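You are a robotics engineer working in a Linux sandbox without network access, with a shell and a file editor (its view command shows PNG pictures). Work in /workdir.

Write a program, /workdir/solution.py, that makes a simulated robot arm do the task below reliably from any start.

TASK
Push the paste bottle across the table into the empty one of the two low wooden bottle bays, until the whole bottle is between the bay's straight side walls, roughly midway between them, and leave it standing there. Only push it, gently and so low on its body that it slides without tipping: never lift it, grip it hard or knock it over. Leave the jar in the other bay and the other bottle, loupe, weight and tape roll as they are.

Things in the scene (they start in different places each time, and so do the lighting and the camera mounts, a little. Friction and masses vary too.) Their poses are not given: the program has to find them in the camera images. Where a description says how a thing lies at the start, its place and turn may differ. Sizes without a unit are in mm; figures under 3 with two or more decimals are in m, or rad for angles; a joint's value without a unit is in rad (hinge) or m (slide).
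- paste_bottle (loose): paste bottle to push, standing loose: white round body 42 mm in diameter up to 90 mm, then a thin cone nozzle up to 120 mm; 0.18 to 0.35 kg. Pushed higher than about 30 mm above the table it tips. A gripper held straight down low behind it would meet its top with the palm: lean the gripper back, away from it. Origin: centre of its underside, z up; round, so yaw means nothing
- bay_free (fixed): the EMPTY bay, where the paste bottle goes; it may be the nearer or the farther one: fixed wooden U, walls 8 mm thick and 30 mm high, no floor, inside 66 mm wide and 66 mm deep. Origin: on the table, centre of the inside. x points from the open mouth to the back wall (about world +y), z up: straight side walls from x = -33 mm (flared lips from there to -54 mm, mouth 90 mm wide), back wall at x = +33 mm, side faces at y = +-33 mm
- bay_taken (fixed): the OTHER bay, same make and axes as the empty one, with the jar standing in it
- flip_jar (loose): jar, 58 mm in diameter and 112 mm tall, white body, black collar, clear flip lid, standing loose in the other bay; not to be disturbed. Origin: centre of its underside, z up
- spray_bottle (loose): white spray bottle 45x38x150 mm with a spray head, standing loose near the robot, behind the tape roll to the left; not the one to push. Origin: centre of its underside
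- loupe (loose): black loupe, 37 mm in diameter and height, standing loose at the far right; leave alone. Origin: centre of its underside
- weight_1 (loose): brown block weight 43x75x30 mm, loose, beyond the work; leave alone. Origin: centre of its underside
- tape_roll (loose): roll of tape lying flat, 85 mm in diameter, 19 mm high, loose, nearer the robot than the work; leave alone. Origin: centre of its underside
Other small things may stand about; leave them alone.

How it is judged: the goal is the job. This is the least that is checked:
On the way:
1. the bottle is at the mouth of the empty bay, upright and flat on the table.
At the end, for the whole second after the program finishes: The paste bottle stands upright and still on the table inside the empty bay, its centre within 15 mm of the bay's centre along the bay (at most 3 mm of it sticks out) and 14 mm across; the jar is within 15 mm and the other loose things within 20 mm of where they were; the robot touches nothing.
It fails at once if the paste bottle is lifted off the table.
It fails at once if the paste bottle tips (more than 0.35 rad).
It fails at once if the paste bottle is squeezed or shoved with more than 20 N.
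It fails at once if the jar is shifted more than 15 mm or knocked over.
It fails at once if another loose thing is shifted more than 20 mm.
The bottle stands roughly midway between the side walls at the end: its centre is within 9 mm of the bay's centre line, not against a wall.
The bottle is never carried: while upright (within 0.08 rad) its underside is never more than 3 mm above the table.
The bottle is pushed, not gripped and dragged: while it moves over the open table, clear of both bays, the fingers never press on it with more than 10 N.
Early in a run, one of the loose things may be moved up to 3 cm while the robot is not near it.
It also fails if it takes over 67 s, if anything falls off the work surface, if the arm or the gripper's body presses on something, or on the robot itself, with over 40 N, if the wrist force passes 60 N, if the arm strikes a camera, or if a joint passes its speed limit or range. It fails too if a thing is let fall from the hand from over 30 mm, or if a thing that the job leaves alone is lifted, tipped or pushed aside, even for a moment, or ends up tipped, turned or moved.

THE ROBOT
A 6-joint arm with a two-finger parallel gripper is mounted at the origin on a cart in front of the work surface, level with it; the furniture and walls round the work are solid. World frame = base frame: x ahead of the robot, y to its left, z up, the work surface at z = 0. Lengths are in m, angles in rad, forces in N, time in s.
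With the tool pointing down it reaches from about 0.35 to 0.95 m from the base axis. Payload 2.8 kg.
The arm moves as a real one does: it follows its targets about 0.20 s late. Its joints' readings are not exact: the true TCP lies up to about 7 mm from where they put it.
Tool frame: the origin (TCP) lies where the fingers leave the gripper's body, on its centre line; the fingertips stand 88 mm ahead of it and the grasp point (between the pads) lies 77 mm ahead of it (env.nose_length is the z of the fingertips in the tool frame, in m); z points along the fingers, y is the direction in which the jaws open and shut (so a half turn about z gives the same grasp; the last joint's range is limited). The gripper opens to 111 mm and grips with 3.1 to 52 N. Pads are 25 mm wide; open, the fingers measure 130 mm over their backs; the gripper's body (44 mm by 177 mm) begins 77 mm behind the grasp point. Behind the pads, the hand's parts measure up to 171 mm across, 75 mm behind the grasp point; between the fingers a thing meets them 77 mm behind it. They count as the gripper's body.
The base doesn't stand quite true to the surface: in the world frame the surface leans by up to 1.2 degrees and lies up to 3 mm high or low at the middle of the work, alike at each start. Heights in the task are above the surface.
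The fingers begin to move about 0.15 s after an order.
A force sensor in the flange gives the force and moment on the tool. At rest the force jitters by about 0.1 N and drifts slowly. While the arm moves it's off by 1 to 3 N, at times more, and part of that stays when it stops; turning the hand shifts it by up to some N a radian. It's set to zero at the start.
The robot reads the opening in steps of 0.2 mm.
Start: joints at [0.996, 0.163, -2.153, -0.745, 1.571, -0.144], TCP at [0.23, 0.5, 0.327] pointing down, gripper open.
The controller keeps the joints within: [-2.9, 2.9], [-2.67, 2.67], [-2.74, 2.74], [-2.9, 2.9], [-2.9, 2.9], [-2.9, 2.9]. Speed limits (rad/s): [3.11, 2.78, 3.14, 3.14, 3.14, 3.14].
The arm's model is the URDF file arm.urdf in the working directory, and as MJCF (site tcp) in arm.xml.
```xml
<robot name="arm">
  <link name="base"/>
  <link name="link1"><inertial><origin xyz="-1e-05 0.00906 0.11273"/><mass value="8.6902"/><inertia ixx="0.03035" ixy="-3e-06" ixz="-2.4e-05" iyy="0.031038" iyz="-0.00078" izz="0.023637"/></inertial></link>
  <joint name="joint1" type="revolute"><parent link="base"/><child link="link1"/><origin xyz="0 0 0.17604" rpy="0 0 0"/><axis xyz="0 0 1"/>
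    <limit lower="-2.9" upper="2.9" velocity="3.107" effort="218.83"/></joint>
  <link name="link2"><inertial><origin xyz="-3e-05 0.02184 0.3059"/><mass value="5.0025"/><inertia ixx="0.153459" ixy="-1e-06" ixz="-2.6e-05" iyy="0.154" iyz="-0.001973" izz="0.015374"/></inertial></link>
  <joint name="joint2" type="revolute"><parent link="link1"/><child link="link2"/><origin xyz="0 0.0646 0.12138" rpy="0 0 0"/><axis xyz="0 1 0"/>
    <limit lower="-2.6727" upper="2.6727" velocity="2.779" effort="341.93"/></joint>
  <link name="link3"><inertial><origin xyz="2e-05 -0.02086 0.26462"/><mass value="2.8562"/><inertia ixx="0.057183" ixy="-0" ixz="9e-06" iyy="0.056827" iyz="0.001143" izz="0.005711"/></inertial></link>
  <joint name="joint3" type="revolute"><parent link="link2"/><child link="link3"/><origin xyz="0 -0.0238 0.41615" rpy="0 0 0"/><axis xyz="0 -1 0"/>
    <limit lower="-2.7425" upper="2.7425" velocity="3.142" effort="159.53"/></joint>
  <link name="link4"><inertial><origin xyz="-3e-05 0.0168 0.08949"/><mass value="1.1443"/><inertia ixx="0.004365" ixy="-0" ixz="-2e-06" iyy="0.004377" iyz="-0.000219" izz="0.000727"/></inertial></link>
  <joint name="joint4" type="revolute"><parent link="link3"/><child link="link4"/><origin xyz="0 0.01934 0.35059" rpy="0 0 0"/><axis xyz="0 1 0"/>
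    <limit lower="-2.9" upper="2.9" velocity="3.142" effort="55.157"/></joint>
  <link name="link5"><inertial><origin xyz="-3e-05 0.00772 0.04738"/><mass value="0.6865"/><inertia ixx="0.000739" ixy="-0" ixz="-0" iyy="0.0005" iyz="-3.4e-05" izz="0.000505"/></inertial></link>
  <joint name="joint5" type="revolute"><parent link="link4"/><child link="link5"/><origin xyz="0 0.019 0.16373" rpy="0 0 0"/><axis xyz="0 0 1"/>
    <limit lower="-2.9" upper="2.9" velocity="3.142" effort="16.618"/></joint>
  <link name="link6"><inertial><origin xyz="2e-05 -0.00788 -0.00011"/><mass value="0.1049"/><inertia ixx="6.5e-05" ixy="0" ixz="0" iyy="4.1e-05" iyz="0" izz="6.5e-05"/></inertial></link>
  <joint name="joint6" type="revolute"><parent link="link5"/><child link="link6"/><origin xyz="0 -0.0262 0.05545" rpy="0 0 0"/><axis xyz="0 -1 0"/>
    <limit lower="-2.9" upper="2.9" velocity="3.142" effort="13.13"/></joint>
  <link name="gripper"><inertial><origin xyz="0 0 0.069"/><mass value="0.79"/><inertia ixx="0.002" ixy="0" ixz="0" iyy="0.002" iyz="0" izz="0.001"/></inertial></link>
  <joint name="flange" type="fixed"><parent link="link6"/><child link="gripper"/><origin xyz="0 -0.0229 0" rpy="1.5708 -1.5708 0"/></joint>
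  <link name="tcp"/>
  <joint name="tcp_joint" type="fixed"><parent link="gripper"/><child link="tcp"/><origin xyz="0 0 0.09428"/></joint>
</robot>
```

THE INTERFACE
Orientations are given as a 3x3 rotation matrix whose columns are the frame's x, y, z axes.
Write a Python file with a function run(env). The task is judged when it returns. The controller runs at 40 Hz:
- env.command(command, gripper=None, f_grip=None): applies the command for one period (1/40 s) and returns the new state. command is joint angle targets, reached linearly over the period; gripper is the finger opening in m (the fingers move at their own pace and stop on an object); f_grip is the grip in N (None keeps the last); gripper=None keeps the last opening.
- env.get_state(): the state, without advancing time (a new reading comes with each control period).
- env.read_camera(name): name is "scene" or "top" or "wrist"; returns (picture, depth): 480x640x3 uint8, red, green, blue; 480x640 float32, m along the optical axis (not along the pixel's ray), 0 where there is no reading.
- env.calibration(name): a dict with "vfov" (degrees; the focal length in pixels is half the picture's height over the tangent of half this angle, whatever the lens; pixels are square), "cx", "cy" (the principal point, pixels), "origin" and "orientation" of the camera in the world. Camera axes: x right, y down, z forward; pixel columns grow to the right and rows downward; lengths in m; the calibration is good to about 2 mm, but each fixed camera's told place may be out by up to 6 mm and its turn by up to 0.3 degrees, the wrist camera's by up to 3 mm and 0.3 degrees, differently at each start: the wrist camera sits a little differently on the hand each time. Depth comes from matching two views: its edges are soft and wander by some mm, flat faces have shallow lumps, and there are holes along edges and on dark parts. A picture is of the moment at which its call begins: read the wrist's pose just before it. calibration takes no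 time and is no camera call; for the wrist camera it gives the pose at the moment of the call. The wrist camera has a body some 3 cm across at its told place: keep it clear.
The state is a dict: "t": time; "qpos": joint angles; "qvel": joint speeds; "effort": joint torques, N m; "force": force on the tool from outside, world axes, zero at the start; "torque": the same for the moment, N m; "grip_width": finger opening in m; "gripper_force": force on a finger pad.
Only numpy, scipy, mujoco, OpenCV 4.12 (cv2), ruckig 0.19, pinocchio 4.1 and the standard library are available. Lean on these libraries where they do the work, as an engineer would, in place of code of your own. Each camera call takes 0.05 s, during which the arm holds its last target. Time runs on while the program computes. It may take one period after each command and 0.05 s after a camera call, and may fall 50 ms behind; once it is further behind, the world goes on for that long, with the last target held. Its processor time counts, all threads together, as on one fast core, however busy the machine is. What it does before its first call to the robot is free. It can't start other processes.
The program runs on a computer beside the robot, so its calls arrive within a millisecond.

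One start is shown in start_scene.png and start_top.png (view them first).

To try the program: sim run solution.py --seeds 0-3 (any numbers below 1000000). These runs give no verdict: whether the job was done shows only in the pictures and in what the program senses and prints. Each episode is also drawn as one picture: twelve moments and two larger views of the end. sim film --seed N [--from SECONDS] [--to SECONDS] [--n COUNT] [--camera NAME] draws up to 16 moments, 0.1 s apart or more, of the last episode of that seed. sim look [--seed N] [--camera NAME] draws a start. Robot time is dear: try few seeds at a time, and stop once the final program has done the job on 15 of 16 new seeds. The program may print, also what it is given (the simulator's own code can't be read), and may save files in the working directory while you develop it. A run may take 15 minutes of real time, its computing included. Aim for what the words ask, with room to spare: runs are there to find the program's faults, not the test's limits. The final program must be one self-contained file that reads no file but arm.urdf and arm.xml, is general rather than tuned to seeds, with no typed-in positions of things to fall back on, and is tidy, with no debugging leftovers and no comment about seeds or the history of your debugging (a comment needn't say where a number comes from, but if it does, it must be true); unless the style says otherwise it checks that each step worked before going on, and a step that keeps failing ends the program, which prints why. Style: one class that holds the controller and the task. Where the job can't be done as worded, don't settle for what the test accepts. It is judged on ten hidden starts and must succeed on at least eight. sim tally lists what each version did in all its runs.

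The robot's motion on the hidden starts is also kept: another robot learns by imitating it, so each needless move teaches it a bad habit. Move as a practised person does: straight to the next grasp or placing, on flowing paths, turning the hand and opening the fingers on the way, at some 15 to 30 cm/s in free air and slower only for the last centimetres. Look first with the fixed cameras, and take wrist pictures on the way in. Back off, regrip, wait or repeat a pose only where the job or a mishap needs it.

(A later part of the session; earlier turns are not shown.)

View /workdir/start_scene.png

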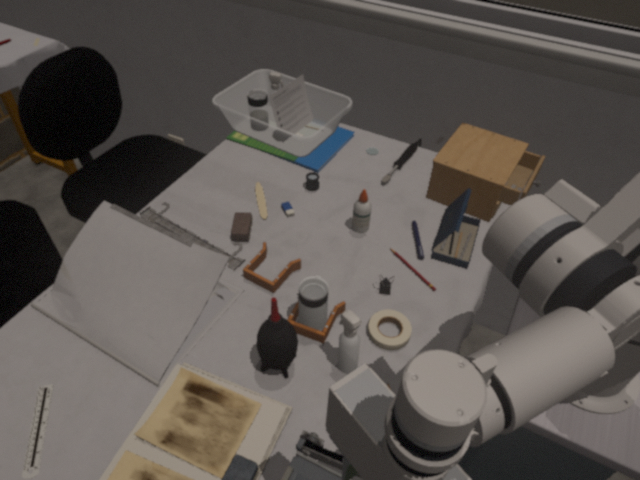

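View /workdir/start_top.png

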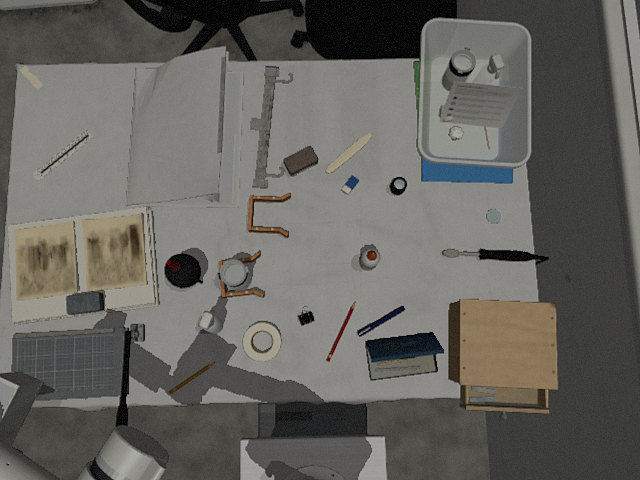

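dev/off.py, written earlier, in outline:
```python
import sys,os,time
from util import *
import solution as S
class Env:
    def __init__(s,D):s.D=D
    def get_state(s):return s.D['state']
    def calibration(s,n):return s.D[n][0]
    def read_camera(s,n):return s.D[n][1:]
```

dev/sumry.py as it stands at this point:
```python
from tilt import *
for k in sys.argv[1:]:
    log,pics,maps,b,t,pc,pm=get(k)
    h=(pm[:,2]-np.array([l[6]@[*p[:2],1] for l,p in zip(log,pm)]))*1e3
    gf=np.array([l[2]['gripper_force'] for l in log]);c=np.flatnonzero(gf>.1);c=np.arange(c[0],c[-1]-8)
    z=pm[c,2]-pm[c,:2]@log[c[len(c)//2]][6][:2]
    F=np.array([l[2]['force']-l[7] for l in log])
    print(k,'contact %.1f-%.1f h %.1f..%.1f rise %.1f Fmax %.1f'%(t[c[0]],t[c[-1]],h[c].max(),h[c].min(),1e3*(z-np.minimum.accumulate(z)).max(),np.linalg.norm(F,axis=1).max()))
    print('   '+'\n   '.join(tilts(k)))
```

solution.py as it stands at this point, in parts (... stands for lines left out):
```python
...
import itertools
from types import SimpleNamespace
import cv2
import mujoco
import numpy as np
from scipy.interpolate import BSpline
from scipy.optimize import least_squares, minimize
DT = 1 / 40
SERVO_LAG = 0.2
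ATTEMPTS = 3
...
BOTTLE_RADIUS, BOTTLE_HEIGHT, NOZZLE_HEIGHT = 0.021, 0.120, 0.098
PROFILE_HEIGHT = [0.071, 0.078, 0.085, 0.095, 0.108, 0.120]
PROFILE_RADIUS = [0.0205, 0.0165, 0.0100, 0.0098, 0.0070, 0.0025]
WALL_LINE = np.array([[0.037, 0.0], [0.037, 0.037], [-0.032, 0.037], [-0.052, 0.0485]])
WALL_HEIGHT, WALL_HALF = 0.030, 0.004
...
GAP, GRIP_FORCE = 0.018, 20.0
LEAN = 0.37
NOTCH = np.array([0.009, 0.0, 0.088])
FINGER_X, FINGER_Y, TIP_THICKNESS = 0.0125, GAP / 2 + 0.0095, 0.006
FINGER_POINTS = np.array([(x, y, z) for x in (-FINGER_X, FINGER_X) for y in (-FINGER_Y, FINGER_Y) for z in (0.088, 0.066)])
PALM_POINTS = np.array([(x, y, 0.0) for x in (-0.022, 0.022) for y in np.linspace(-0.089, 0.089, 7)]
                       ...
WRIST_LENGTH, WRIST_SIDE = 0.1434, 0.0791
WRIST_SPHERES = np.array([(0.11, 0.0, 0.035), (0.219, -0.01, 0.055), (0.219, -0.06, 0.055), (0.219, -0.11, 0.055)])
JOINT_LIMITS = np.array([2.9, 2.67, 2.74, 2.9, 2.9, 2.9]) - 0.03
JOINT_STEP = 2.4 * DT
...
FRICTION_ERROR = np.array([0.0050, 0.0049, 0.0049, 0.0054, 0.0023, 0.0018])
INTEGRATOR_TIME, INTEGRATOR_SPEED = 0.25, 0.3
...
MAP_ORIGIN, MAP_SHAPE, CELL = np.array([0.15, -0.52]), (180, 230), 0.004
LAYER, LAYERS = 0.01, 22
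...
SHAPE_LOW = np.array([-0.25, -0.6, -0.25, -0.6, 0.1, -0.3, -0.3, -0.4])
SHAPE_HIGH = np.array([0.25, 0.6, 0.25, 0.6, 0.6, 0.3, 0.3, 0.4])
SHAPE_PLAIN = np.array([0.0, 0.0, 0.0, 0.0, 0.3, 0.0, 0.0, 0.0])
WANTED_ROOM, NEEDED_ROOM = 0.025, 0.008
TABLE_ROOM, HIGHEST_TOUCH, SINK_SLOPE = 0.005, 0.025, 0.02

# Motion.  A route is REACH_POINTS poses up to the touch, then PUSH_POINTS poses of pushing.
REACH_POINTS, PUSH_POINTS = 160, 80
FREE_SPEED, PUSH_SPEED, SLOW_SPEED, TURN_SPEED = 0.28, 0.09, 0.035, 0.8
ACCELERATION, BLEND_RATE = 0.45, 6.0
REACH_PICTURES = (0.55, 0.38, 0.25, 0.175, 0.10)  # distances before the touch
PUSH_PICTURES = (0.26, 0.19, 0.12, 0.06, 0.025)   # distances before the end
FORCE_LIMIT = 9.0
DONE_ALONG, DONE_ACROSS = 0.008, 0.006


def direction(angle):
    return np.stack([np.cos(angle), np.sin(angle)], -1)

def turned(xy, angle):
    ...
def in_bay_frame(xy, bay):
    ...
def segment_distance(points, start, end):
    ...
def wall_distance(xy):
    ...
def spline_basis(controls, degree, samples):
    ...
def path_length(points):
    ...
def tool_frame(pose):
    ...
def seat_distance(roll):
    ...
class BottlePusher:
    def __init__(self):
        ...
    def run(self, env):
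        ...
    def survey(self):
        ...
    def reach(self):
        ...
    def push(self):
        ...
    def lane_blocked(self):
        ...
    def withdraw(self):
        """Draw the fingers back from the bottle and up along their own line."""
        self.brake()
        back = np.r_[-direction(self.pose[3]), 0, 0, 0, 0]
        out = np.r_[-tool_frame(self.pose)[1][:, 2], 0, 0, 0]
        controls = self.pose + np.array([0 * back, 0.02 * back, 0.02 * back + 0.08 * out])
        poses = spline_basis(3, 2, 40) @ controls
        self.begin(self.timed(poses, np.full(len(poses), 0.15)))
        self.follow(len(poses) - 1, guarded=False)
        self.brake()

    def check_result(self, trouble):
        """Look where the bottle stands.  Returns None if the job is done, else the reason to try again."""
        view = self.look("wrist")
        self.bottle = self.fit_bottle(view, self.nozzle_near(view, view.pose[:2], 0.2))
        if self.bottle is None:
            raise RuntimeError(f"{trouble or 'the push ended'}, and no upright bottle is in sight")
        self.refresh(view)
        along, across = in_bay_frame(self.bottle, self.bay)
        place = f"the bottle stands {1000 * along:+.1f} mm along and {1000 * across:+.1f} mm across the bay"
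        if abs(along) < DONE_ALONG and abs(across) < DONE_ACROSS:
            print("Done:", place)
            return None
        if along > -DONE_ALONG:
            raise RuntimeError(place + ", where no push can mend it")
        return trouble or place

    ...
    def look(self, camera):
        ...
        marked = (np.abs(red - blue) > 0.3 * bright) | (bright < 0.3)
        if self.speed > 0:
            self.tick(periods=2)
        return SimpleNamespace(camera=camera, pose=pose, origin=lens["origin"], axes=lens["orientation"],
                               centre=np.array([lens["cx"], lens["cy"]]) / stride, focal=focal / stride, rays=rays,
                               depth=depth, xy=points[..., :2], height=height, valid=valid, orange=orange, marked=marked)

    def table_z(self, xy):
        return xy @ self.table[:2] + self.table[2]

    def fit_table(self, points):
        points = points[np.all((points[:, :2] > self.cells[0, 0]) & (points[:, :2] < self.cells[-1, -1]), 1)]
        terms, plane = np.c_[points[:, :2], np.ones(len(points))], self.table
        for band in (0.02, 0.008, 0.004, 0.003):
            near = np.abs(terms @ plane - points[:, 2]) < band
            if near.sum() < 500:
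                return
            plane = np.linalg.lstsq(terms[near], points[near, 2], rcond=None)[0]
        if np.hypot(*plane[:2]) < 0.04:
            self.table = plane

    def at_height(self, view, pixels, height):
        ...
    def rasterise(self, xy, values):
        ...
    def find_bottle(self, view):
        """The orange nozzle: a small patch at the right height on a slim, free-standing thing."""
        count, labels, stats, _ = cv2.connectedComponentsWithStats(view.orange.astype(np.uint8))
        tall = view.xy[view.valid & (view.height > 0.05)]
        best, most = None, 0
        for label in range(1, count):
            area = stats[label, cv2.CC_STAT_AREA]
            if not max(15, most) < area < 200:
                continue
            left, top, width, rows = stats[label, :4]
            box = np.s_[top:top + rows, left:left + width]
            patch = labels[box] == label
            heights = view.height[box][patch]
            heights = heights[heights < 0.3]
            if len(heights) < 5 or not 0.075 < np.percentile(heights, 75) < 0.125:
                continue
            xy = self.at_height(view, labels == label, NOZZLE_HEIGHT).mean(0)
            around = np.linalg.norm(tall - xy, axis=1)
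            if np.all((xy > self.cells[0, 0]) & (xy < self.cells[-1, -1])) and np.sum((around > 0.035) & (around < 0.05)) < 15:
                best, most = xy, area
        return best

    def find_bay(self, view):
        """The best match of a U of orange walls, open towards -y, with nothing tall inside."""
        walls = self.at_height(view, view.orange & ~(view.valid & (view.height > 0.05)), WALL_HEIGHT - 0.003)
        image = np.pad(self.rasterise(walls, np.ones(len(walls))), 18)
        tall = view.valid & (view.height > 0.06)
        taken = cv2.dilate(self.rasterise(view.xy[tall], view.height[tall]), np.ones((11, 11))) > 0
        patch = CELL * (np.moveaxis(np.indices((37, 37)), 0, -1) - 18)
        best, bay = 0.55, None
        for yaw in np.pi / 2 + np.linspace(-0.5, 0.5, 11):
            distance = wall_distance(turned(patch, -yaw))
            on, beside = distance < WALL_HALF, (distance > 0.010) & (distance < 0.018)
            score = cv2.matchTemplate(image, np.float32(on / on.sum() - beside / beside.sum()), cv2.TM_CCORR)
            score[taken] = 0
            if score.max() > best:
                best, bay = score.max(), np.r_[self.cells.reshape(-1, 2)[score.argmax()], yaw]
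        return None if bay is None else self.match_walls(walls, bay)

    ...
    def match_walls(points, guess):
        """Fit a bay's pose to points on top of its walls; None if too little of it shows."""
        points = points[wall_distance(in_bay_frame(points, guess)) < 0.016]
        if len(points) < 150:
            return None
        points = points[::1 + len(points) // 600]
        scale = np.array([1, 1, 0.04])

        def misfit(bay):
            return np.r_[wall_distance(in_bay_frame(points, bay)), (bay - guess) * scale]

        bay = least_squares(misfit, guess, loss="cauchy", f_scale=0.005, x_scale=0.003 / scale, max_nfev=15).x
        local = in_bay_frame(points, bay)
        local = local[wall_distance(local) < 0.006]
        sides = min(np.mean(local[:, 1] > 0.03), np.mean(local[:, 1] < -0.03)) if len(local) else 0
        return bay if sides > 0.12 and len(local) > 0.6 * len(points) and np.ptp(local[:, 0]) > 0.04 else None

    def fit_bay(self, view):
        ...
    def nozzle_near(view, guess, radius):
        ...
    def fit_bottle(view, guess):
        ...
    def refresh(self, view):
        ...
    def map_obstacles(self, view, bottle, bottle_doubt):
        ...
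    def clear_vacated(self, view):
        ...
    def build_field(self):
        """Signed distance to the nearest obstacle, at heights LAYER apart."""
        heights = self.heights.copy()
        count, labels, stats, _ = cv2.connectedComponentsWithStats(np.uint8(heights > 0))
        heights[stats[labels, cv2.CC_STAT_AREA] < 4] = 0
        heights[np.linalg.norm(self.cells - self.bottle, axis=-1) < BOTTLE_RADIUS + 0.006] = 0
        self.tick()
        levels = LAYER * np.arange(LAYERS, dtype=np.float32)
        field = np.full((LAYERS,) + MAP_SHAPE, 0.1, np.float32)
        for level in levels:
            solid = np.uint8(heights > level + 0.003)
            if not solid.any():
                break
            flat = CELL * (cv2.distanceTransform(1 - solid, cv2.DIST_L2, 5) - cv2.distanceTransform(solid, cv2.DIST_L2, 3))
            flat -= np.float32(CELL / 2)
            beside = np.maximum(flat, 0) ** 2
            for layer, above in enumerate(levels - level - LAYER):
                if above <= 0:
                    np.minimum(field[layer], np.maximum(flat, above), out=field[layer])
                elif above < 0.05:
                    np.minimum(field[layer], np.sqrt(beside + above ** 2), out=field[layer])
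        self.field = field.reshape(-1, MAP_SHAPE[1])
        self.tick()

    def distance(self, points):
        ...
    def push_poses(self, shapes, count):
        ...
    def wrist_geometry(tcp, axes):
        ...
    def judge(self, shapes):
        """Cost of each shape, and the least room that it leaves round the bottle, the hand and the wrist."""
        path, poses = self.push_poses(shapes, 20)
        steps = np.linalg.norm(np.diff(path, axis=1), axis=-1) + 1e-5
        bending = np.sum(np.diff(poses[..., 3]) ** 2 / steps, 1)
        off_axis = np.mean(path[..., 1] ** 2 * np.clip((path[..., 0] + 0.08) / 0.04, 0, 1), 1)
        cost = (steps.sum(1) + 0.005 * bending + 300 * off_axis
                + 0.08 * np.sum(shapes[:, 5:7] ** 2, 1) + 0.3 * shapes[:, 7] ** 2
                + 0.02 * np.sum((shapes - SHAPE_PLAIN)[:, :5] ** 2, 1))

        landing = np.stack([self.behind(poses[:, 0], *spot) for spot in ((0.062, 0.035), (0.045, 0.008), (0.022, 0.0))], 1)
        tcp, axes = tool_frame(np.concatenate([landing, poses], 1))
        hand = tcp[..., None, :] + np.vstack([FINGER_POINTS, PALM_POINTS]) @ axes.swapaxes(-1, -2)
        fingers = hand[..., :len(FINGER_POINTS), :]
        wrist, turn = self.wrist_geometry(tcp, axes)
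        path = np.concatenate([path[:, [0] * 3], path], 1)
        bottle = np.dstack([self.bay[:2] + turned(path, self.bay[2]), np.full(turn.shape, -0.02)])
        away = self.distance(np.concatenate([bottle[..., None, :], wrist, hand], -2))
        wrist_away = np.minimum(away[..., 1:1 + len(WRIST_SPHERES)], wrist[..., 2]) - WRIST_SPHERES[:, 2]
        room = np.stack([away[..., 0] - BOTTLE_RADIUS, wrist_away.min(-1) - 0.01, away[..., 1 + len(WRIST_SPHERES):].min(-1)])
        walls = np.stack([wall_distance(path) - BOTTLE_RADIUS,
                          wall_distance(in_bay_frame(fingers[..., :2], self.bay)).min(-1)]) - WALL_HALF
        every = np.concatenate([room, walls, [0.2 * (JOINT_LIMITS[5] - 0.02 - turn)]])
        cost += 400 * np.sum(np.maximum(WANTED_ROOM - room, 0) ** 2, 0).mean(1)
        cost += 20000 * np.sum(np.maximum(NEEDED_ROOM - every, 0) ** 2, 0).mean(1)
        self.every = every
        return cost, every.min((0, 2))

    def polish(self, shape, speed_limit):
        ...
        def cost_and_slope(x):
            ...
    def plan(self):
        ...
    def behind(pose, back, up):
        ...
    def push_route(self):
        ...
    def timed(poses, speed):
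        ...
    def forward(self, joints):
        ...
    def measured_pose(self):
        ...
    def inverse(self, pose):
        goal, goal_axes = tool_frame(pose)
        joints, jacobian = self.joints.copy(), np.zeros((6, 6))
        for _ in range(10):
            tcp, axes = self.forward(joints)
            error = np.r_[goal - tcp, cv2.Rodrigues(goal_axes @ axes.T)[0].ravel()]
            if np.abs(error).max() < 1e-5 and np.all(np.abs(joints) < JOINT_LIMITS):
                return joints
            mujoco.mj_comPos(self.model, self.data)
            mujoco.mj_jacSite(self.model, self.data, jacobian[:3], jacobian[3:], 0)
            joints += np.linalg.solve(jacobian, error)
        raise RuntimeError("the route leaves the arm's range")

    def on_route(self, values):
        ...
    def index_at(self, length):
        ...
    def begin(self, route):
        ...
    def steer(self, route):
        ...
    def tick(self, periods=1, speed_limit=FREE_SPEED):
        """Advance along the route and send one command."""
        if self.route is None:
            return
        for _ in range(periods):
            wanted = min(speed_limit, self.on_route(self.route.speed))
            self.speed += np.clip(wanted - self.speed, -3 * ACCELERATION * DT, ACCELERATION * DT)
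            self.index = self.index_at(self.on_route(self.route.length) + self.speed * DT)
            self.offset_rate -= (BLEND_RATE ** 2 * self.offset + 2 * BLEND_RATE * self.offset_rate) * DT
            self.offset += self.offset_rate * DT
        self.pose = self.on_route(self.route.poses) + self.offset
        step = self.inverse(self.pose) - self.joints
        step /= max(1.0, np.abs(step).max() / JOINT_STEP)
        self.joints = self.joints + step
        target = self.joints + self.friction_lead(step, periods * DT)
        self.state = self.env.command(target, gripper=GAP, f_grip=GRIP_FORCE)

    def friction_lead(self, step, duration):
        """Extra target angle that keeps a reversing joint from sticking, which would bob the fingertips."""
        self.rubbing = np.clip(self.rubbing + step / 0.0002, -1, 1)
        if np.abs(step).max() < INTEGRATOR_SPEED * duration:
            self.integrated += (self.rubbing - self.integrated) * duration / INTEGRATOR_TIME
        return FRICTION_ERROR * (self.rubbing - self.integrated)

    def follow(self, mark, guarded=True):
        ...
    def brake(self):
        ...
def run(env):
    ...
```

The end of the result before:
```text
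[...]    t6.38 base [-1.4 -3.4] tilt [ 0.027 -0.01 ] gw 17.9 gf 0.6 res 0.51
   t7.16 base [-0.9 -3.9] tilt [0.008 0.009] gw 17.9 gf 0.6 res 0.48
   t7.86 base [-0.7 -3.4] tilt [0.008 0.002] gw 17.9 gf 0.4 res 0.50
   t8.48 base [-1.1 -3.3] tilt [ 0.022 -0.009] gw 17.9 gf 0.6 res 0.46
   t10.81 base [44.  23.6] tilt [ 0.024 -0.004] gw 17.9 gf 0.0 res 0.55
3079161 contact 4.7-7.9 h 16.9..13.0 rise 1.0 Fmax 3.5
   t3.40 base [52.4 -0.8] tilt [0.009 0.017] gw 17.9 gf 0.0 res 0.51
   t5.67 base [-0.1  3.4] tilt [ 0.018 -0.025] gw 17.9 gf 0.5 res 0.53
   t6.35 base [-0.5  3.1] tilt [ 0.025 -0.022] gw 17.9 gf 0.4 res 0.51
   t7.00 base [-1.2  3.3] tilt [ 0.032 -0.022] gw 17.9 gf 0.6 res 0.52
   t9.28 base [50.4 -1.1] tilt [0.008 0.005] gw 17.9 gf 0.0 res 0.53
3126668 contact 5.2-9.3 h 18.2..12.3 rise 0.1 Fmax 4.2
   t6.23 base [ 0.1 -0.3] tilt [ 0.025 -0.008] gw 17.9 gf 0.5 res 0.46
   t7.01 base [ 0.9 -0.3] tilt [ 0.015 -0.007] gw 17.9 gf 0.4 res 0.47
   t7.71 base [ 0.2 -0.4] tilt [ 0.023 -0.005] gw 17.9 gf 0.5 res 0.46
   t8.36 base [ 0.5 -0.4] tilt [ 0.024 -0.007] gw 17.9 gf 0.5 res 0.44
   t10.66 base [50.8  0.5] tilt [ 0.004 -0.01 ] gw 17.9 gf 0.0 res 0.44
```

```bash
cd /workdir; python - <<'E'
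s=open('solution.py').read()
def rep(a,b):
    global s
    assert s.count(a)==1,a
    s=s.replace(a,b)
rep("(0.55, 0.38, 0.25, 0.175, 0.10)  # distances before the touch","(0.55, 0.38, 0.25, 0.175, 0.11, 0.055)  # distances before the touch")
rep("0.06, 0.025)   # distances","0.06, 0.025)          # distances")
rep("FORCE_LIMIT = 9.0","FORCE_LIMIT = 11.0")
rep("np.ptp(local[:, 0]) > 0.04","np.ptp(local[:, 0]) > 0.06")
rep("        self.every = every\n","")
rep('''            if np.abs(error).max() < 1e-5 and np.all(np.abs(joints) < JOINT_LIMITS):
                return joints
''','''            if np.abs(error).max() < 1e-5 and np.all(np.abs(joints) < JOINT_LIMITS + 0.1):
                return joints.clip(-JOINT_LIMITS, JOINT_LIMITS)
''')
rep('''            wanted = min(speed_limit, self.on_route(self.route.speed))
''','''            wanted = min(speed_limit, self.on_route(self.route.speed), self.lining_up_speed())
''')
rep('''    def friction_lead(''','''    def lining_up_speed(self):
        """Speed limit that lets a late correction fade out before the fingertips reach the bottle."""
        astray = np.linalg.norm(self.offset[:2])
        if astray < 0.003 or self.index >= REACH_POINTS or len(self.route.poses) <= REACH_POINTS:
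            return np.inf
        return max(0.0, 3.0 * (self.route.length[REACH_POINTS] - self.on_route(self.route.length) - astray))

    def friction_lead(''')
rep("[0 * back, 0.02 * back, 0.02 * back + 0.08 * out]","[0 * back, 0.02 * back + 0.003 * out, 0.02 * back + 0.08 * out]")
open('solution.py','w').write(s)
E
cat > dev/marg.py <<'E'
from off import *
import inspect,textwrap
src=textwrap.dedent(inspect.getsource(S.BottlePusher.find_bay)).replace("    return None if bay","    print('score %.2f'%best,end=' ')\n    return None if bay");exec(src,S.__dict__);S.BottlePusher.find_bay=S.find_bay
src=textwrap.dedent(inspect.getsource(S.BottlePusher.find_bottle)).replace("        if np.all((xy >","        print('[a',area,'h %.3f'%np.percentile(heights,75),np.sum((around > 0.035) & (around < 0.05)),xy.round(2),end='] ')\n        if np.all((xy >").replace("max(15, most)","15");exec(src,S.__dict__);S.BottlePusher.find_bottle=S.find_bottle
for i in ids:
    b=S.BottlePusher();b.env=Env(load(i));print(i,end=' ');b.survey();print()
E
python dev/marg.py
```

```text
0 [a 73 h 0.102 0 [ 0.62 -0.16]] [a 20 h 0.114 339 [ 0.44 -0.35]] [a 56 h 0.102 425 [ 0.43 -0.41]] [a 20 h 0.122 487 [ 0.42 -0.4 ]] [a 37 h 0.124 507 [ 0.42 -0.42]] [a 62 h 0.124 364 [ 0.29 -0.5 ]] [a 25 h 0.123 840 [ 0.28 -0.34]] [a 32 h 0.122 526 [ 0.27 -0.33]] [a 187 h 0.098 278 [ 0.23 -0.47]] [a 18 h 0.088 325 [ 0.24 -0.32]] score 0.92 
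1 [a 72 h 0.101 0 [ 0.62 -0.19]] [a 29 h 0.116 429 [ 0.43 -0.39]] [a 26 h 0.125 815 [ 0.38 -0.38]] [a 174 h 0.093 294 [ 0.23 -0.47]] [a 67 h 0.092 272 [ 0.23 -0.31]] score 0.91 
2 [a 68 h 0.099 0 [ 0.58 -0.1 ]] [a 21 h 0.123 444 [ 0.43 -0.39]] [a 41 h 0.124 808 [ 0.39 -0.42]] [a 29 h 0.123 696 [ 0.37 -0.46]] [a 16 h 0.123 790 [ 0.33 -0.45]] [a 24 h 0.094 306 [ 0.25 -0.31]] [a 168 h 0.094 258 [ 0.24 -0.47]] score 0.89 
3 [a 69 h 0.098 0 [ 0.59 -0.17]] [a 53 h 0.112 426 [ 0.43 -0.4 ]] [a 18 h 0.093 423 [ 0.43 -0.45]] [a 36 h 0.123 790 [ 0.39 -0.36]] [a 22 h 0.125 619 [ 0.39 -0.34]] [a 42 h 0.124 963 [ 0.34 -0.43]] [a 36 h 0.123 739 [ 0.34 -0.34]] [a 22 h 0.124 467 [ 0.29 -0.5 ]] [a 23 h 0.115 359 [ 0.29 -0.51]] [a 165 h 0.095 277 [ 0.23 -0.48]] [a 43 h 0.096 287 [ 0.24 -0.32]] score 0.91 
4 [a 70 h 0.101 0 [ 0.63 -0.04]] [a 66 h 0.093 269 [ 0.23 -0.31]] [a 118 h 0.093 284 [ 0.22 -0.47]] score 0.93 
5 [a 66 h 0.095 0 [ 0.66 -0.16]] [a 51 h 0.085 283 [ 0.24 -0.31]] [a 104 h 0.090 271 [ 0.23 -0.47]] score 0.95 
6 [a 60 h 0.098 0 [ 0.62 -0.12]] [a 133 h 0.096 289 [ 0.23 -0.48]] score 0.81 
7 [a 74 h 0.100 0 [ 0.59 -0.14]] [a 54 h 0.095 296 [ 0.25 -0.31]] [a 120 h 0.096 289 [ 0.23 -0.47]] score 0.94 
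9 [a 69 h 0.096 0 [ 0.61 -0.08]] [a 35 h 0.089 292 [ 0.25 -0.31]] [a 123 h 0.093 286 [ 0.24 -0.47]] score 0.93 
11 [a 75 h 0.099 0 [ 0.56 -0.19]] [a 31 h 0.108 449 [ 0.42 -0.45]] [a 26 h 0.108 179 [ 0.41 -0.51]] [a 20 h 0.124 656 [ 0.39 -0.41]] [a 24 h 0.123 990 [ 0.3  -0.38]] [a 121 h 0.124 811 [ 0.29 -0.45]] [a 102 h 0.122 585 [ 0.27 -0.34]] [a 22 h 0.123 674 [ 0.26 -0.37]] [a 38 h 0.124 489 [ 0.26 -0.47]] score 0.91 
13 [a 67 h 0.101 0 [ 0.59 -0.08]] [a 38 h 0.122 883 [ 0.38 -0.42]] [a 18 h 0.124 626 [ 0.29 -0.46]] [a 23 h 0.124 389 [ 0.29 -0.49]] [a 179 h 0.092 307 [ 0.24 -0.47]] score 0.85 
15 [a 57 h 0.102 0 [ 0.6  -0.15]] [a 109 h 0.094 284 [ 0.23 -0.47]] score 0.82 
19 [a 67 h 0.102 0 [ 0.56 -0.15]] [a 40 h 0.079 256 [ 0.25 -0.3 ]] [a 123 h 0.101 298 [ 0.24 -0.46]] score 0.83 
20 [a 66 h 0.097 0 [ 0.55 -0.18]] [a 16 h 0.122 664 [ 0.37 -0.47]] [a 55 h 0.123 390 [ 0.35 -0.51]] [a 37 h 0.124 927 [ 0.34 -0.43]] [a 22 h 0.121 846 [ 0.34 -0.45]] [a 35 h 0.125 477 [ 0.34 -0.49]] [a 169 h 0.093 376 [ 0.29 -0.3 ]] [a 44 h 0.120 347 [ 0.29 -0.5 ]] [a 21 h 0.123 493 [ 0.26 -0.34]] [a 75 h 0.094 229 [ 0.23 -0.32]] [a 163 h 0.089 228 [ 0.23 -0.48]] score 0.88 
23 [a 69 h 0.103 0 [ 0.63 -0.1 ]] [a 96 h 0.093 186 [ 0.22 -0.32]] score 0.86 
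25 [a 61 h 0.100 0 [ 0.64 -0.15]] [a 24 h 0.087 402 [ 0.3 -0.3]] [a 19 h 0.099 326 [ 0.27 -0.3 ]] [a 122 h 0.092 249 [ 0.23 -0.48]] score 0.79 
26 [a 66 h 0.098 0 [ 0.6  -0.15]] [a 21 h 0.075 527 [ 0.32 -0.29]] [a 62 h 0.086 459 [ 0.3  -0.29]] [a 41 h 0.084 346 [ 0.27 -0.29]] [a 142 h 0.089 311 [ 0.23 -0.47]] score 0.90 
27 [a 65 h 0.101 0 [ 0.62 -0.11]] [a 77 h 0.095 229 [ 0.24 -0.31]] [a 132 h 0.096 249 [ 0.24 -0.48]] score 0.92 
28 [a 69 h 0.102 0 [ 0.6  -0.03]] [a 38 h 0.109 213 [ 0.42 -0.5 ]] [a 92 h 0.124 444 [ 0.43 -0.4 ]] [a 16 h 0.122 506 [ 0.42 -0.41]] [a 32 h 0.123 499 [ 0.41 -0.43]] [a 21 h 0.120 288 [ 0.39 -0.5 ]] [a 19 h 0.125 446 [ 0.39 -0.47]] [a 26 h 0.117 419 [ 0.32 -0.49]] [a 16 h 0.121 603 [ 0.33 -0.47]] [a 26 h 0.121 508 [ 0.31 -0.48]] [a 21 h 0.123 595 [ 0.3  -0.46]] [a 67 h 0.123 409 [ 0.29 -0.49]] [a 30 h 0.124 645 [ 0.28 -0.33]] [a 37 h 0.118 507 [ 0.27 -0.33]] [a 21 h 0.124 755 [ 0.26 -0.42]] [a 187 h 0.095 317 [ 0.24 -0.47]] score 0.88 
31 [a 67 h 0.100 0 [ 0.52 -0.16]] [a 50 h 0.095 332 [ 0.25 -0.31]] [a 118 h 0.092 279 [ 0.24 -0.47]] score 0.93
```

```bash
cd /workdir; python - <<'E'
s=open('solution.py').read()
def rep(a,b):
    global s
    assert s.count(a)==1,a
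    s=s.replace(a,b)
rep('''            if np.all((xy > self.cells[0, 0]) & (xy < self.cells[-1, -1])) and np.sum((around > 0.035) & (around < 0.05)) < 15:''','''            if self.on_map(xy) and np.sum((around > 0.035) & (around < 0.05)) < 60:''')
rep('''points[np.all((points[:, :2] > self.cells[0, 0]) & (points[:, :2] < self.cells[-1, -1]), 1)]''','points[self.on_map(points[:, :2])]')
rep('''    def table_z(''','''    def on_map(self, xy):
        return np.all((xy > self.cells[0, 0]) & (xy < self.cells[-1, -1]), -1)

    def table_z(''')
rep("view.pose[:2], 0.2))","view.pose[:2], 0.15))")
rep("        count, labels, stats, _ = cv2.connectedComponentsWithStats(np.uint8(heights > 0))","        _, labels, stats, _ = cv2.connectedComponentsWithStats(np.uint8(heights > 0))")
open('solution.py','w').write(s)
E
cat solution.py | head -330; awk 'length>120' solution.py | wc -l
```

```bash
cd /workdir; sim run dev/dbg.py --seeds 100-103 > dev/o.txt; grep -E "seed|peaks|Done|Stop|Att|ID" dev/o.txt; python dev/sumry.py $(grep ID dev/o.txt | awk '{print $2}'); grep -E "room" dev/o.txt | sed 's/pose \[[^]]*\]//; s/seat \[0. 0.\]//'
```

```text
"""Push the paste bottle into the empty bay.

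The hand leans back with its fingers partly open, so that the two front corners of the fingertips
form a notch which keeps the round bottle centred while it slides.  The top camera finds the bottle,
the empty bay and the obstacles; wrist pictures taken on the move keep all three up to date.

A hand pose is (x, y, z, heading, lean, roll), with x, y, z at the middle of the notch.
A bay pose is (x, y, yaw).  Units are m, rad, s and N.
"""
import itertools
from types import SimpleNamespace

import cv2
import mujoco
import numpy as np
from scipy.interpolate import BSpline
from scipy.optimize import least_squares, minimize

DT = 1 / 40
SERVO_LAG = 0.2
ATTEMPTS = 3

# The things: the bottle's radius over its height, and half the centre line of a bay's walls.
BOTTLE_RADIUS, BOTTLE_HEIGHT, NOZZLE_HEIGHT = 0.021, 0.120, 0.098
PROFILE_HEIGHT = [0.071, 0.078, 0.085, 0.095, 0.108, 0.120]
PROFILE_RADIUS = [0.0205, 0.0165, 0.0100, 0.0098, 0.0070, 0.0025]
WALL_LINE = np.array([[0.037, 0.0], [0.037, 0.037], [-0.032, 0.037], [-0.052, 0.0485]])
WALL_HEIGHT, WALL_HALF = 0.030, 0.004

# The hand, in the tool frame.
GAP, GRIP_FORCE = 0.018, 20.0
LEAN = 0.37
NOTCH = np.array([0.009, 0.0, 0.088])
FINGER_X, FINGER_Y, TIP_THICKNESS = 0.0125, GAP / 2 + 0.0095, 0.006
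FINGER_POINTS = np.array([(x, y, z) for x in (-FINGER_X, FINGER_X) for y in (-FINGER_Y, FINGER_Y) for z in (0.088, 0.066)])
PALM_POINTS = np.array([(x, y, 0.0) for x in (-0.022, 0.022) for y in np.linspace(-0.089, 0.089, 7)]
                       + [(x, y, z) for x in (-0.022, 0.022) for y in (-0.089, 0.089) for z in (-0.025, -0.055)]
                       + [(-0.022, y, -0.04) for y in (-0.045, 0.0, 0.045)])

# The wrist: from the TCP to the axis of joint 5, and spheres round the links that hang low behind it.
WRIST_LENGTH, WRIST_SIDE = 0.1434, 0.0791
WRIST_SPHERES = np.array([(0.11, 0.0, 0.035), (0.219, -0.01, 0.055), (0.219, -0.06, 0.055), (0.219, -0.11, 0.055)])
JOINT_LIMITS = np.array([2.9, 2.67, 2.74, 2.9, 2.9, 2.9]) - 0.03
JOINT_STEP = 2.4 * DT

# The servos: the error at which each joint overcomes its friction, and the integrator that takes this
# over while the whole arm moves slowly.
FRICTION_ERROR = np.array([0.0050, 0.0049, 0.0049, 0.0054, 0.0023, 0.0018])
INTEGRATOR_TIME, INTEGRATOR_SPEED = 0.25, 0.3

# The obstacle map covers the part of the table over which the arm comes low.
MAP_ORIGIN, MAP_SHAPE, CELL = np.array([0.15, -0.52]), (180, 230), 0.004
LAYER, LAYERS = 0.01, 22

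# The shape of a push: two free control points, the length of the run-in, the hand's
# turn from the path at both ends, and its roll.
SHAPE_LOW = np.array([-0.25, -0.6, -0.25, -0.6, 0.1, -0.3, -0.3, -0.4])
SHAPE_HIGH = np.array([0.25, 0.6, 0.25, 0.6, 0.6, 0.3, 0.3, 0.4])
SHAPE_PLAIN = np.array([0.0, 0.0, 0.0, 0.0, 0.3, 0.0, 0.0, 0.0])
WANTED_ROOM, NEEDED_ROOM = 0.025, 0.008
TABLE_ROOM, HIGHEST_TOUCH, SINK_SLOPE = 0.005, 0.025, 0.02

# Motion.  A route is REACH_POINTS poses up to the touch, then PUSH_POINTS poses of pushing.
REACH_POINTS, PUSH_POINTS = 160, 80
FREE_SPEED, PUSH_SPEED, SLOW_SPEED, TURN_SPEED = 0.28, 0.09, 0.035, 0.8
ACCELERATION, BLEND_RATE = 0.45, 6.0
REACH_PICTURES = (0.55, 0.38, 0.25, 0.175, 0.11, 0.055)  # distances before the touch
PUSH_PICTURES = (0.26, 0.19, 0.12, 0.06, 0.025)          # distances before the end
FORCE_LIMIT = 11.0
DONE_ALONG, DONE_ACROSS = 0.008, 0.006


def direction(angle):
    return np.stack([np.cos(angle), np.sin(angle)], -1)


def turned(xy, angle):
    cos, sin = np.cos(angle), np.sin(angle)
    return xy @ np.array([[cos, sin], [-sin, cos]])


def in_bay_frame(xy, bay):
    return turned(xy - bay[:2], -bay[2])


def segment_distance(points, start, end):
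    x, y = points[..., 0] - start[..., 0], points[..., 1] - start[..., 1]
    dx, dy = end[..., 0] - start[..., 0], end[..., 1] - start[..., 1]
    share = np.clip((x * dx + y * dy) / (dx * dx + dy * dy + 1e-12), 0, 1)
    return np.sqrt((x - share * dx) ** 2 + (y - share * dy) ** 2)


def wall_distance(xy):
    """Distance from points in a bay's frame to the centre line of its walls."""
    folded = np.stack([xy[..., 0], np.abs(xy[..., 1])], -1)
    return np.min([segment_distance(folded, a, b) for a, b in zip(WALL_LINE, WALL_LINE[1:])], 0)


def spline_basis(controls, degree, samples):
    """Clamped B-spline that turns `controls` control points into `samples` points."""
    knots = np.r_[np.zeros(degree), np.linspace(0, 1, controls - degree + 1), np.ones(degree)]
    return BSpline(knots, np.eye(controls), degree)(np.linspace(0, 1, samples))


def path_length(points):
    return np.r_[0, np.cumsum(np.linalg.norm(np.diff(points, axis=0), axis=1))]


def tool_frame(pose):
    """TCP position and orientation for hand poses."""
    heading, lean, roll = pose[..., 3], pose[..., 4, None], pose[..., 5, None]
    up = np.array([0.0, 0.0, 1.0])
    ahead = np.stack([np.cos(heading), np.sin(heading), 0 * heading], -1)
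    right = np.stack([np.sin(heading), -np.cos(heading), 0 * heading], -1)
    mast = np.cos(roll) * up + np.sin(roll) * right
    axes = np.stack([np.cos(lean) * ahead + np.sin(lean) * mast,
                     np.cos(roll) * right - np.sin(roll) * up,
                     np.sin(lean) * ahead - np.cos(lean) * mast], -1)
    return pose[..., :3] - axes @ NOTCH, axes


def seat_distance(roll):
    """How far ahead of the notch the centre of a seated bottle lies."""
    return np.sqrt(BOTTLE_RADIUS ** 2 - (np.cos(roll) * GAP / 2) ** 2)


class BottlePusher:
    def __init__(self):
        self.model = mujoco.MjModel.from_xml_path("arm.xml")
        self.data = mujoco.MjData(self.model)
        self.cells = MAP_ORIGIN + CELL * np.moveaxis(np.indices(MAP_SHAPE), 0, -1)
        self.bases = {n: spline_basis(6, 5, n) for n in (20, PUSH_POINTS)}
        self.env = self.state = self.joints = self.pose = self.start = None
        self.table = np.zeros(3)                  # z = table . (x, y, 1)
        self.heights = np.zeros(MAP_SHAPE, np.float32)
        self.field = None                         # distance to the obstacles, layer by layer
        self.bottle = self.bay = None
        self.bottle_seen = self.bay_seen = False  # by the wrist camera
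        self.shape, self.room = SHAPE_PLAIN, np.inf
        self.seat_error = np.zeros(2)             # the bottle as seen, from its seat: ahead, left
        self.route = None
        self.index = self.speed = 0.0
        self.offset, self.offset_rate = np.zeros(6), np.zeros(6)
        self.rubbing = np.zeros(6)                # each joint's friction, from -1 to 1
        self.integrated = np.zeros(6)             # how much of it the servo has taken over
        self.force_zero = np.zeros(3)

    # ---- the task ----

    def run(self, env):
        self.env, self.state = env, env.get_state()
        self.joints = np.array(self.state["qpos"])
        self.pose = self.measured_pose()
        try:
            self.survey()
            for _ in range(ATTEMPTS):
                trouble = self.reach() or self.push()
                self.withdraw()
                trouble = self.check_result(trouble)
                if not trouble:
                    return
                print("Attempt failed:", trouble)
            print("Stopped: the push failed", ATTEMPTS, "times")
        except RuntimeError as error:
            print("Stopped:", error)

    def survey(self):
        """Find the table, the bottle, the empty bay and the obstacles with the top camera."""
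        for _ in range(ATTEMPTS):
            view = self.look("top")
            self.bottle, self.bay = self.find_bottle(view), self.find_bay(view)
            if self.bottle is not None and self.bay is not None:
                self.map_obstacles(view, self.bottle, 0.016)
                return
        raise RuntimeError("the top camera shows no " + ("paste bottle" if self.bottle is None else "empty bay"))

    def reach(self):
        """Swing over the bottle and down behind it, looking on the way.  Returns what went wrong, if anything."""
        self.start, self.seat_error = self.pose.copy(), np.zeros(2)
        self.room = np.inf
        self.plan()
        if self.room < 0:
            raise RuntimeError("there is no clear way to push the bottle into the bay")
        self.begin(self.push_route())
        for distance_left in REACH_PICTURES:
            mark = self.index_at(self.route.length[REACH_POINTS] - distance_left)
            if mark == 0:
                continue
            if not self.follow(mark):
                return "the hand met something on the way in"
            self.refresh(self.look("wrist"))
            self.steer(self.push_route())
            self.plan()
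            self.steer(self.push_route())
        if not self.bottle_seen:
            return "the wrist camera does not show the bottle"
        if self.room < 0:
            return "the way to the bay is too tight"
        return None if self.follow(REACH_POINTS) else "the hand met something behind the bottle"

    def push(self):
        """Push along the route, checking the seat and aiming anew at the bay.  Returns what went wrong, if anything."""
        for distance_left in PUSH_PICTURES:
            if distance_left > self.route.length[-1] - self.route.length[REACH_POINTS] - 0.04:
                continue
            if not self.follow(self.index_at(self.route.length[-1] - distance_left)):
                return "the bottle resists"
            view = self.look("wrist")
            seat = view.pose[:2] + seat_distance(view.pose[5]) * direction(view.pose[3])
            bottle = self.fit_bottle(view, seat)
            if bottle is None or np.linalg.norm(bottle - seat) > 0.010:
                return "the bottle leans or has left the fingertips"
            self.seat_error = turned(bottle - seat, -view.pose[3]).clip(-0.004, 0.004)
            self.fit_bay(view)
            self.steer(self.push_route())
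            self.tick()
            self.map_obstacles(view, bottle, 0.008)
            if self.lane_blocked():
                return "something lies in the bottle's way"
        return None if self.follow(len(self.route.poses) - 1) else "the bottle resists"

    def lane_blocked(self):
        poses = self.route.poses[int(self.index)::3]
        lane = poses[:, :2] + seat_distance(poses[:, 5:]) * direction(poses[:, 3])
        gaps = np.linalg.norm(self.cells[self.heights > 0][:, None] - lane, axis=-1).min(1)
        return np.sum(gaps < BOTTLE_RADIUS) >= 4

    def withdraw(self):
        """Draw the fingers back from the bottle and up along their own line."""
        self.brake()
        back = np.r_[-direction(self.pose[3]), 0, 0, 0, 0]
        out = np.r_[-tool_frame(self.pose)[1][:, 2], 0, 0, 0]
        controls = self.pose + np.array([0 * back, 0.02 * back + 0.003 * out, 0.02 * back + 0.08 * out])
        poses = spline_basis(3, 2, 40) @ controls
        self.begin(self.timed(poses, np.full(len(poses), 0.15)))
        self.follow(len(poses) - 1, guarded=False)
        self.brake()

    def check_result(self, trouble):
        """Look where the bottle stands.  Returns None if the job is done, else the reason to try again."""
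        view = self.look("wrist")
        self.bottle = self.fit_bottle(view, self.nozzle_near(view, view.pose[:2], 0.15))
        if self.bottle is None:
            raise RuntimeError(f"{trouble or 'the push ended'}, and no upright bottle is in sight")
        self.refresh(view)
        along, across = in_bay_frame(self.bottle, self.bay)
        place = f"the bottle stands {1000 * along:+.1f} mm along and {1000 * across:+.1f} mm across the bay"
        if abs(along) < DONE_ALONG and abs(across) < DONE_ACROSS:
            print("Done:", place)
            return None
        if along > -DONE_ALONG:
            raise RuntimeError(place + ", where no push can mend it")
        return trouble or place

    # ---- seeing ----

    def look(self, camera):
        """Take a picture, turn it into points above the table and update the table's plane from it."""
        stride = 2 if camera == "wrist" else 1
        if self.speed > 0:
            self.tick(periods=2)                  # the target is held during the picture: lead it a little
        pose, lens = self.measured_pose(), self.env.calibration(camera)
        picture, depth = self.env.read_camera(camera)
        focal = depth.shape[0] / 2 / np.tan(np.radians(lens["vfov"]) / 2)
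        rows, columns = np.indices(depth.shape, np.float32)[:, ::stride, ::stride]
        picture, depth = picture[::stride, ::stride], np.ascontiguousarray(depth[::stride, ::stride])
        rays = np.dstack([(columns - lens["cx"]) / focal, (rows - lens["cy"]) / focal, np.ones_like(rows)])
        rays = cv2.transform(rays.astype(np.float32), lens["orientation"])
        points = rays * depth[..., None] + lens["origin"].astype(np.float32)

        # Soft depth edges trail points through the air; the hand itself is no part of the scene.
        step = cv2.dilate(depth, None) - cv2.erode(np.where(depth > 0, depth, np.float32(9)), None)
        valid = (depth > 0) & (step < 0.001 + 8 * stride * depth / focal)
        if camera == "wrist":
            tcp, axes = tool_frame(pose)
            local = np.abs(cv2.transform(points, np.c_[axes.T, -axes.T @ tcp]))
            fingers = cv2.inRange(local, (0, 0, 0), (0.018, 0.035, 0.08))
            palm = cv2.inRange(local, (0, 0, 0), (0.032, 0.1, 0.02))
            valid &= cv2.dilate(fingers | palm, np.ones((13, 13))) == 0

        self.fit_table(points[::4, ::4][valid[::4, ::4]])
        height = cv2.transform(points, np.array([[-self.table[0], -self.table[1], 1, -self.table[2]]]))
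        bare = valid[::4, ::4] & (np.abs(height[::4, ::4]) < 0.003)
        white = np.median(picture[::4, ::4][bare], 0) if bare.any() else np.full(3, 128.0)
        red, green, blue = cv2.split(cv2.GaussianBlur(picture, (3, 3), 0.6) / white.astype(np.float32))
        bright = (red + green + blue) / 3 + 0.02
        orange = (red - blue > 0.4 * bright) & (red > 1.15 * green)
        marked = (np.abs(red - blue) > 0.3 * bright) | (bright < 0.3)
        if self.speed > 0:
            self.tick(periods=2)
        return SimpleNamespace(camera=camera, pose=pose, origin=lens["origin"], axes=lens["orientation"],
                               centre=np.array([lens["cx"], lens["cy"]]) / stride, focal=focal / stride, rays=rays,
                               depth=depth, xy=points[..., :2], height=height, valid=valid, orange=orange, marked=marked)

    def on_map(self, xy):
        return np.all((xy > self.cells[0, 0]) & (xy < self.cells[-1, -1]), -1)

    def table_z(self, xy):
        return xy @ self.table[:2] + self.table[2]

    def fit_table(self, points):
        points = points[self.on_map(points[:, :2])]
        terms, plane = np.c_[points[:, :2], np.ones(len(points))], self.table
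        for band in (0.02, 0.008, 0.004, 0.003):
            near = np.abs(terms @ plane - points[:, 2]) < band
            if near.sum() < 500:
                return
            plane = np.linalg.lstsq(terms[near], points[near, 2], rcond=None)[0]
        if np.hypot(*plane[:2]) < 0.04:
            self.table = plane

    def at_height(self, view, pixels, height):
        """Where the rays of some pixels cross a level above the table."""
        rays = view.rays[pixels]
        reach = (height - view.origin[2] + self.table_z(view.origin[:2])) / (rays[:, 2] - rays[:, :2] @ self.table[:2])
        return view.origin[:2] + reach[:, None] * rays[:, :2]

    def rasterise(self, xy, values):
        """The largest value in each map cell; 0 where no point falls."""
        cell = np.rint((xy - MAP_ORIGIN) / CELL).astype(int)
        inside = np.all((cell >= 0) & (cell < MAP_SHAPE), 1)
        grid = np.zeros(np.prod(MAP_SHAPE), np.float32)
        np.maximum.at(grid, cell[inside] @ [MAP_SHAPE[1], 1], np.float32(values)[inside])
        return grid.reshape(MAP_SHAPE)

    def find_bottle(self, view):
        """The orange nozzle: a small patch at the right height on a slim, free-standing thing."""
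        count, labels, stats, _ = cv2.connectedComponentsWithStats(view.orange.astype(np.uint8))
        tall = view.xy[view.valid & (view.height > 0.05)]
        best, most = None, 0
8
```

```text
seed 100: ran (11.97 s, 0.27 s of it while the program computed)
  peaks (forces smoothed over 0.04 s; joint_speed as a share of its limit): {'wrist_N': 1.85, 'joint_speed': 0.37}
    Done: the bottle stands -0.4 mm along and -1.0 mm across the bay
    ID 3052260
seed 101: ran (11.28 s, 0.16 s of it while the program computed)
  peaks (forces smoothed over 0.04 s; joint_speed as a share of its limit): {'wrist_N': 1.92, 'joint_speed': 0.26}
    Done: the bottle stands -0.7 mm along and +1.0 mm across the bay
    ID 3166320
seed 102: ran (11.78 s, 0.18 s of it while the program computed)
  peaks (forces smoothed over 0.04 s; joint_speed as a share of its limit): {'wrist_N': 1.15, 'joint_speed': 0.4}
    Done: the bottle stands -0.6 mm along and -0.1 mm across the bay
    ID 3425672
seed 103: ran (12.48 s, 0.16 s of it while the program computed)
  peaks (forces smoothed over 0.04 s; joint_speed as a share of its limit): {'wrist_N': 2.08, 'joint_speed': 0.37}
    Done: the bottle stands -0.7 mm along and -0.5 mm across the bay
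    ID 3224397
seed 100 drawn, picture: /workdir/pics/film_43_100.png
seed 101 drawn, picture: /workdir/pics/film_43_101.png
seed 102 drawn, picture: /workdir/pics/film_43_102.png
seed 103 drawn, picture: /workdir/pics/film_43_103.png
3052260 contact 5.5-9.3 h 18.0..13.1 rise 0.7 Fmax 4.0
   t4.37 base [ 65. -20.] tilt [0.009 0.007] gw 17.9 gf 0.0 res 0.49
   t6.19 base [-3.5  0.6] tilt [ 0.018 -0.009] gw 17.9 gf 0.6 res 0.43
   t6.97 base [-3.2  0.4] tilt [ 0.013 -0.005] gw 17.9 gf 0.6 res 0.47
   t7.67 base [-3.6  1. ] tilt [ 0.019 -0.011] gw 17.9 gf 0.6 res 0.41
   t8.32 base [-3.5  0.9] tilt [ 0.02  -0.009] gw 17.9 gf 0.3 res 0.44
   t10.62 base [45.8 -2.3] tilt [0.008 0.006] gw 17.9 gf 0.0 res 0.50
3166320 contact 5.0-8.6 h 17.1..12.5 rise 1.0 Fmax 3.7
   t3.91 base [55.2  7.7] tilt [0.01  0.004] gw 17.9 gf 0.0 res 0.54
   t6.31 base [-4.1  1.8] tilt [ 0.027 -0.026] gw 17.9 gf 0.5 res 0.51
   t7.01 base [-3.6  1.5] tilt [ 0.02 -0.02] gw 17.9 gf 0.7 res 0.53
   t7.63 base [-4.3  1.9] tilt [ 0.035 -0.036] gw 17.9 gf 0.4 res 0.53
   t9.93 base [46.4  1.1] tilt [0.008 0.001] gw 17.9 gf 0.0 res 0.61
3425672 contact 5.0-9.1 h 17.8..12.4 rise 0.3 Fmax 3.0
   t4.03 base [59.1  1.6] tilt [0.005 0.004] gw 17.9 gf 0.0 res 0.47
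   t6.03 base [-0.2  1.4] tilt [ 0.022 -0.019] gw 17.9 gf 0.4 res 0.46
   t6.81 base [0.1 1.1] tilt [ 0.019 -0.016] gw 17.9 gf 0.4 res 0.47
   t7.51 base [-0.4  1.4] tilt [ 0.026 -0.018] gw 17.9 gf 0.4 res 0.44
   t8.13 base [-0.1  1.3] tilt [ 0.023 -0.017] gw 17.9 gf 0.4 res 0.47
   t10.43 base [49.3  0.5] tilt [ 0.016 -0.   ] gw 17.9 gf 0.0 res 0.51
3224397 contact 5.3-9.8 h 20.5..13.0 rise 2.5 Fmax 3.7
   t4.28 base [53.5 -0.8] tilt [0.006 0.01 ] gw 17.9 gf 0.0 res 0.53
   t5.96 base [-2.9  1.2] tilt [ 0.017 -0.029] gw 17.9 gf 0.4 res 0.54
   t6.73 base [-5.1  0.3] tilt [ 0.106 -0.03 ] gw 17.9 gf 0.3 res 0.58
   t7.51 base [-3.8  0.6] tilt [ 0.043 -0.025] gw 17.9 gf 0.3 res 0.54
   t8.18 base [-2.6  0.7] tilt [ 0.014 -0.023] gw 17.9 gf 0.4 res 0.54
   t8.83 base [-2.9  0.7] tilt [ 0.019 -0.026] gw 17.9 gf 0.4 res 0.51
   t11.13 base [46.7 -3.1] tilt [0.013 0.001] gw 17.9 gf 0.0 res 0.50
    t0.00 top i0  tz -4.5 room 9.9 [-0.03  0.14 -0.06] b [ 612.4 -184.3] bay [ 540.2   58.6 1431.6]
    t2.44 wrist i20  tz -4.0 bay [ 536.2   64.8 1423.8]  bottle None room 9.9 [-0.04  0.14 -0.05]
    t3.07 wrist i34  tz -2.0 bay [ 538.1   62.2 1448.3]  bottle None room 9.9 [-0.03  0.14 -0.05]
    t3.52 wrist i54  tz -0.8 bay [ 540.3   61.2 1444.4]  bottle None room 9.9 [-0.02  0.14 -0.05]
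    t3.79 wrist i76  tz -0.1 bay -  bottle [ 614.  -179.4] room 10.0 [-0.04  0.14 -0.04]
    t4.09 wrist i97  tz -0.0 bay -  bottle [ 624.9 -160.9] room 9.7 [-0.11  0.15 -0.02]
    t4.44 wrist i128  tz -0.4 bay -  bottle [ 625.3 -160.9] room 9.7 [-0.11  0.15 -0.02]
    t0.00 top i0  tz -11.2 room 11.1 [ 0.09 -0.09  0.  ] b [ 569.1 -106.1] bay [ 622.9  105.2 1605.9]
    t1.98 wrist i17  tz -10.3 bay -  bottle None room 11.1 [ 0.09 -0.09  0.  ]
    t2.61 wrist i32  tz -8.1 bay [ 617.3  103.3 1595.8]  bottle None room 11.1 [ 0.09 -0.09  0.  ]
    t3.06 wrist i53  tz -6.5 bay [ 616.9  104.9 1614.1]  bottle None room 11.1 [ 0.09 -0.09  0.  ]
    t3.33 wrist i76  tz -5.6 bay -  bottle [ 539.7 -105.5] room 10.4 [ 0.12 -0.12  0.  ]
    t3.63 wrist i97  tz -4.6 bay -  bottle [ 540.8 -105.7] room 10.4 [ 0.12 -0.12  0.  ]
    t3.98 wrist i128  tz -3.9 bay -  bottle [ 540.7 -105. ] room 10.4 [ 0.12 -0.12  0.  ]
    t0.00 top i0  tz -1.2 room 9.1 [-0.22  0.17  0.01] b [633.8 -81.1] bay [ 483.5  132.  1512.5]
    t2.08 wrist i18  tz -10.8 bay -  bottle None room 9.1 [-0.22  0.17  0.  ]
    t2.71 wrist i33  tz -8.2 bay [ 473.6  128.4 1517.1]  bottle None room 9.1 [-0.21  0.17 -0.  ]
    t3.18 wrist i55  tz -6.4 bay -  bottle [602.4 -87.2] room 9.5 [-0.16  0.15  0.  ]
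    t3.46 wrist i77  tz -5.5 bay -  bottle [603.  -87.4] room 9.5 [-0.16  0.15  0.  ]
    t3.76 wrist i98  tz -4.9 bay -  bottle [602.9 -87.8] room 9.5 [-0.16  0.15  0.  ]
    t4.11 wrist i129  tz -4.8 bay -  bottle [603.1 -87.8] room 9.5 [-0.16  0.15  0.  ]
    t0.00 top i0  tz -11.3 room 7.2 [ 0.22  0.08 -0.12] b [ 649.5 -162.2] bay [ 610.2  126.7 1686.1]
    t2.36 wrist i20  tz -10.5 bay [ 607.   114.  1683.2]  bottle None room 6.4 [ 0.22  0.08 -0.12]
    t2.96 wrist i34  tz -8.3 bay [ 607.5  115.5 1684.9]  bottle None room 6.2 [ 0.22  0.08 -0.12]
    t3.43 wrist i55  tz -6.5 bay -  bottle [ 634.3 -183.7] room 12.0 [-0.07 -0.02 -0.02]
    t3.71 wrist i76  tz -5.5 bay -  bottle [ 635.3 -183.7] room 5.3 [-0.03 -0.03  0.08]
    t4.01 wrist i98  tz -4.7 bay -  bottle [ 635.3 -183.8] room 12.0 [-0.07 -0.04 -0.02]
    t4.36 wrist i128  tz -4.4 bay -  bottle [ 634.5 -184.3] room 12.0 [-0.07 -0.04 -0.02]
```

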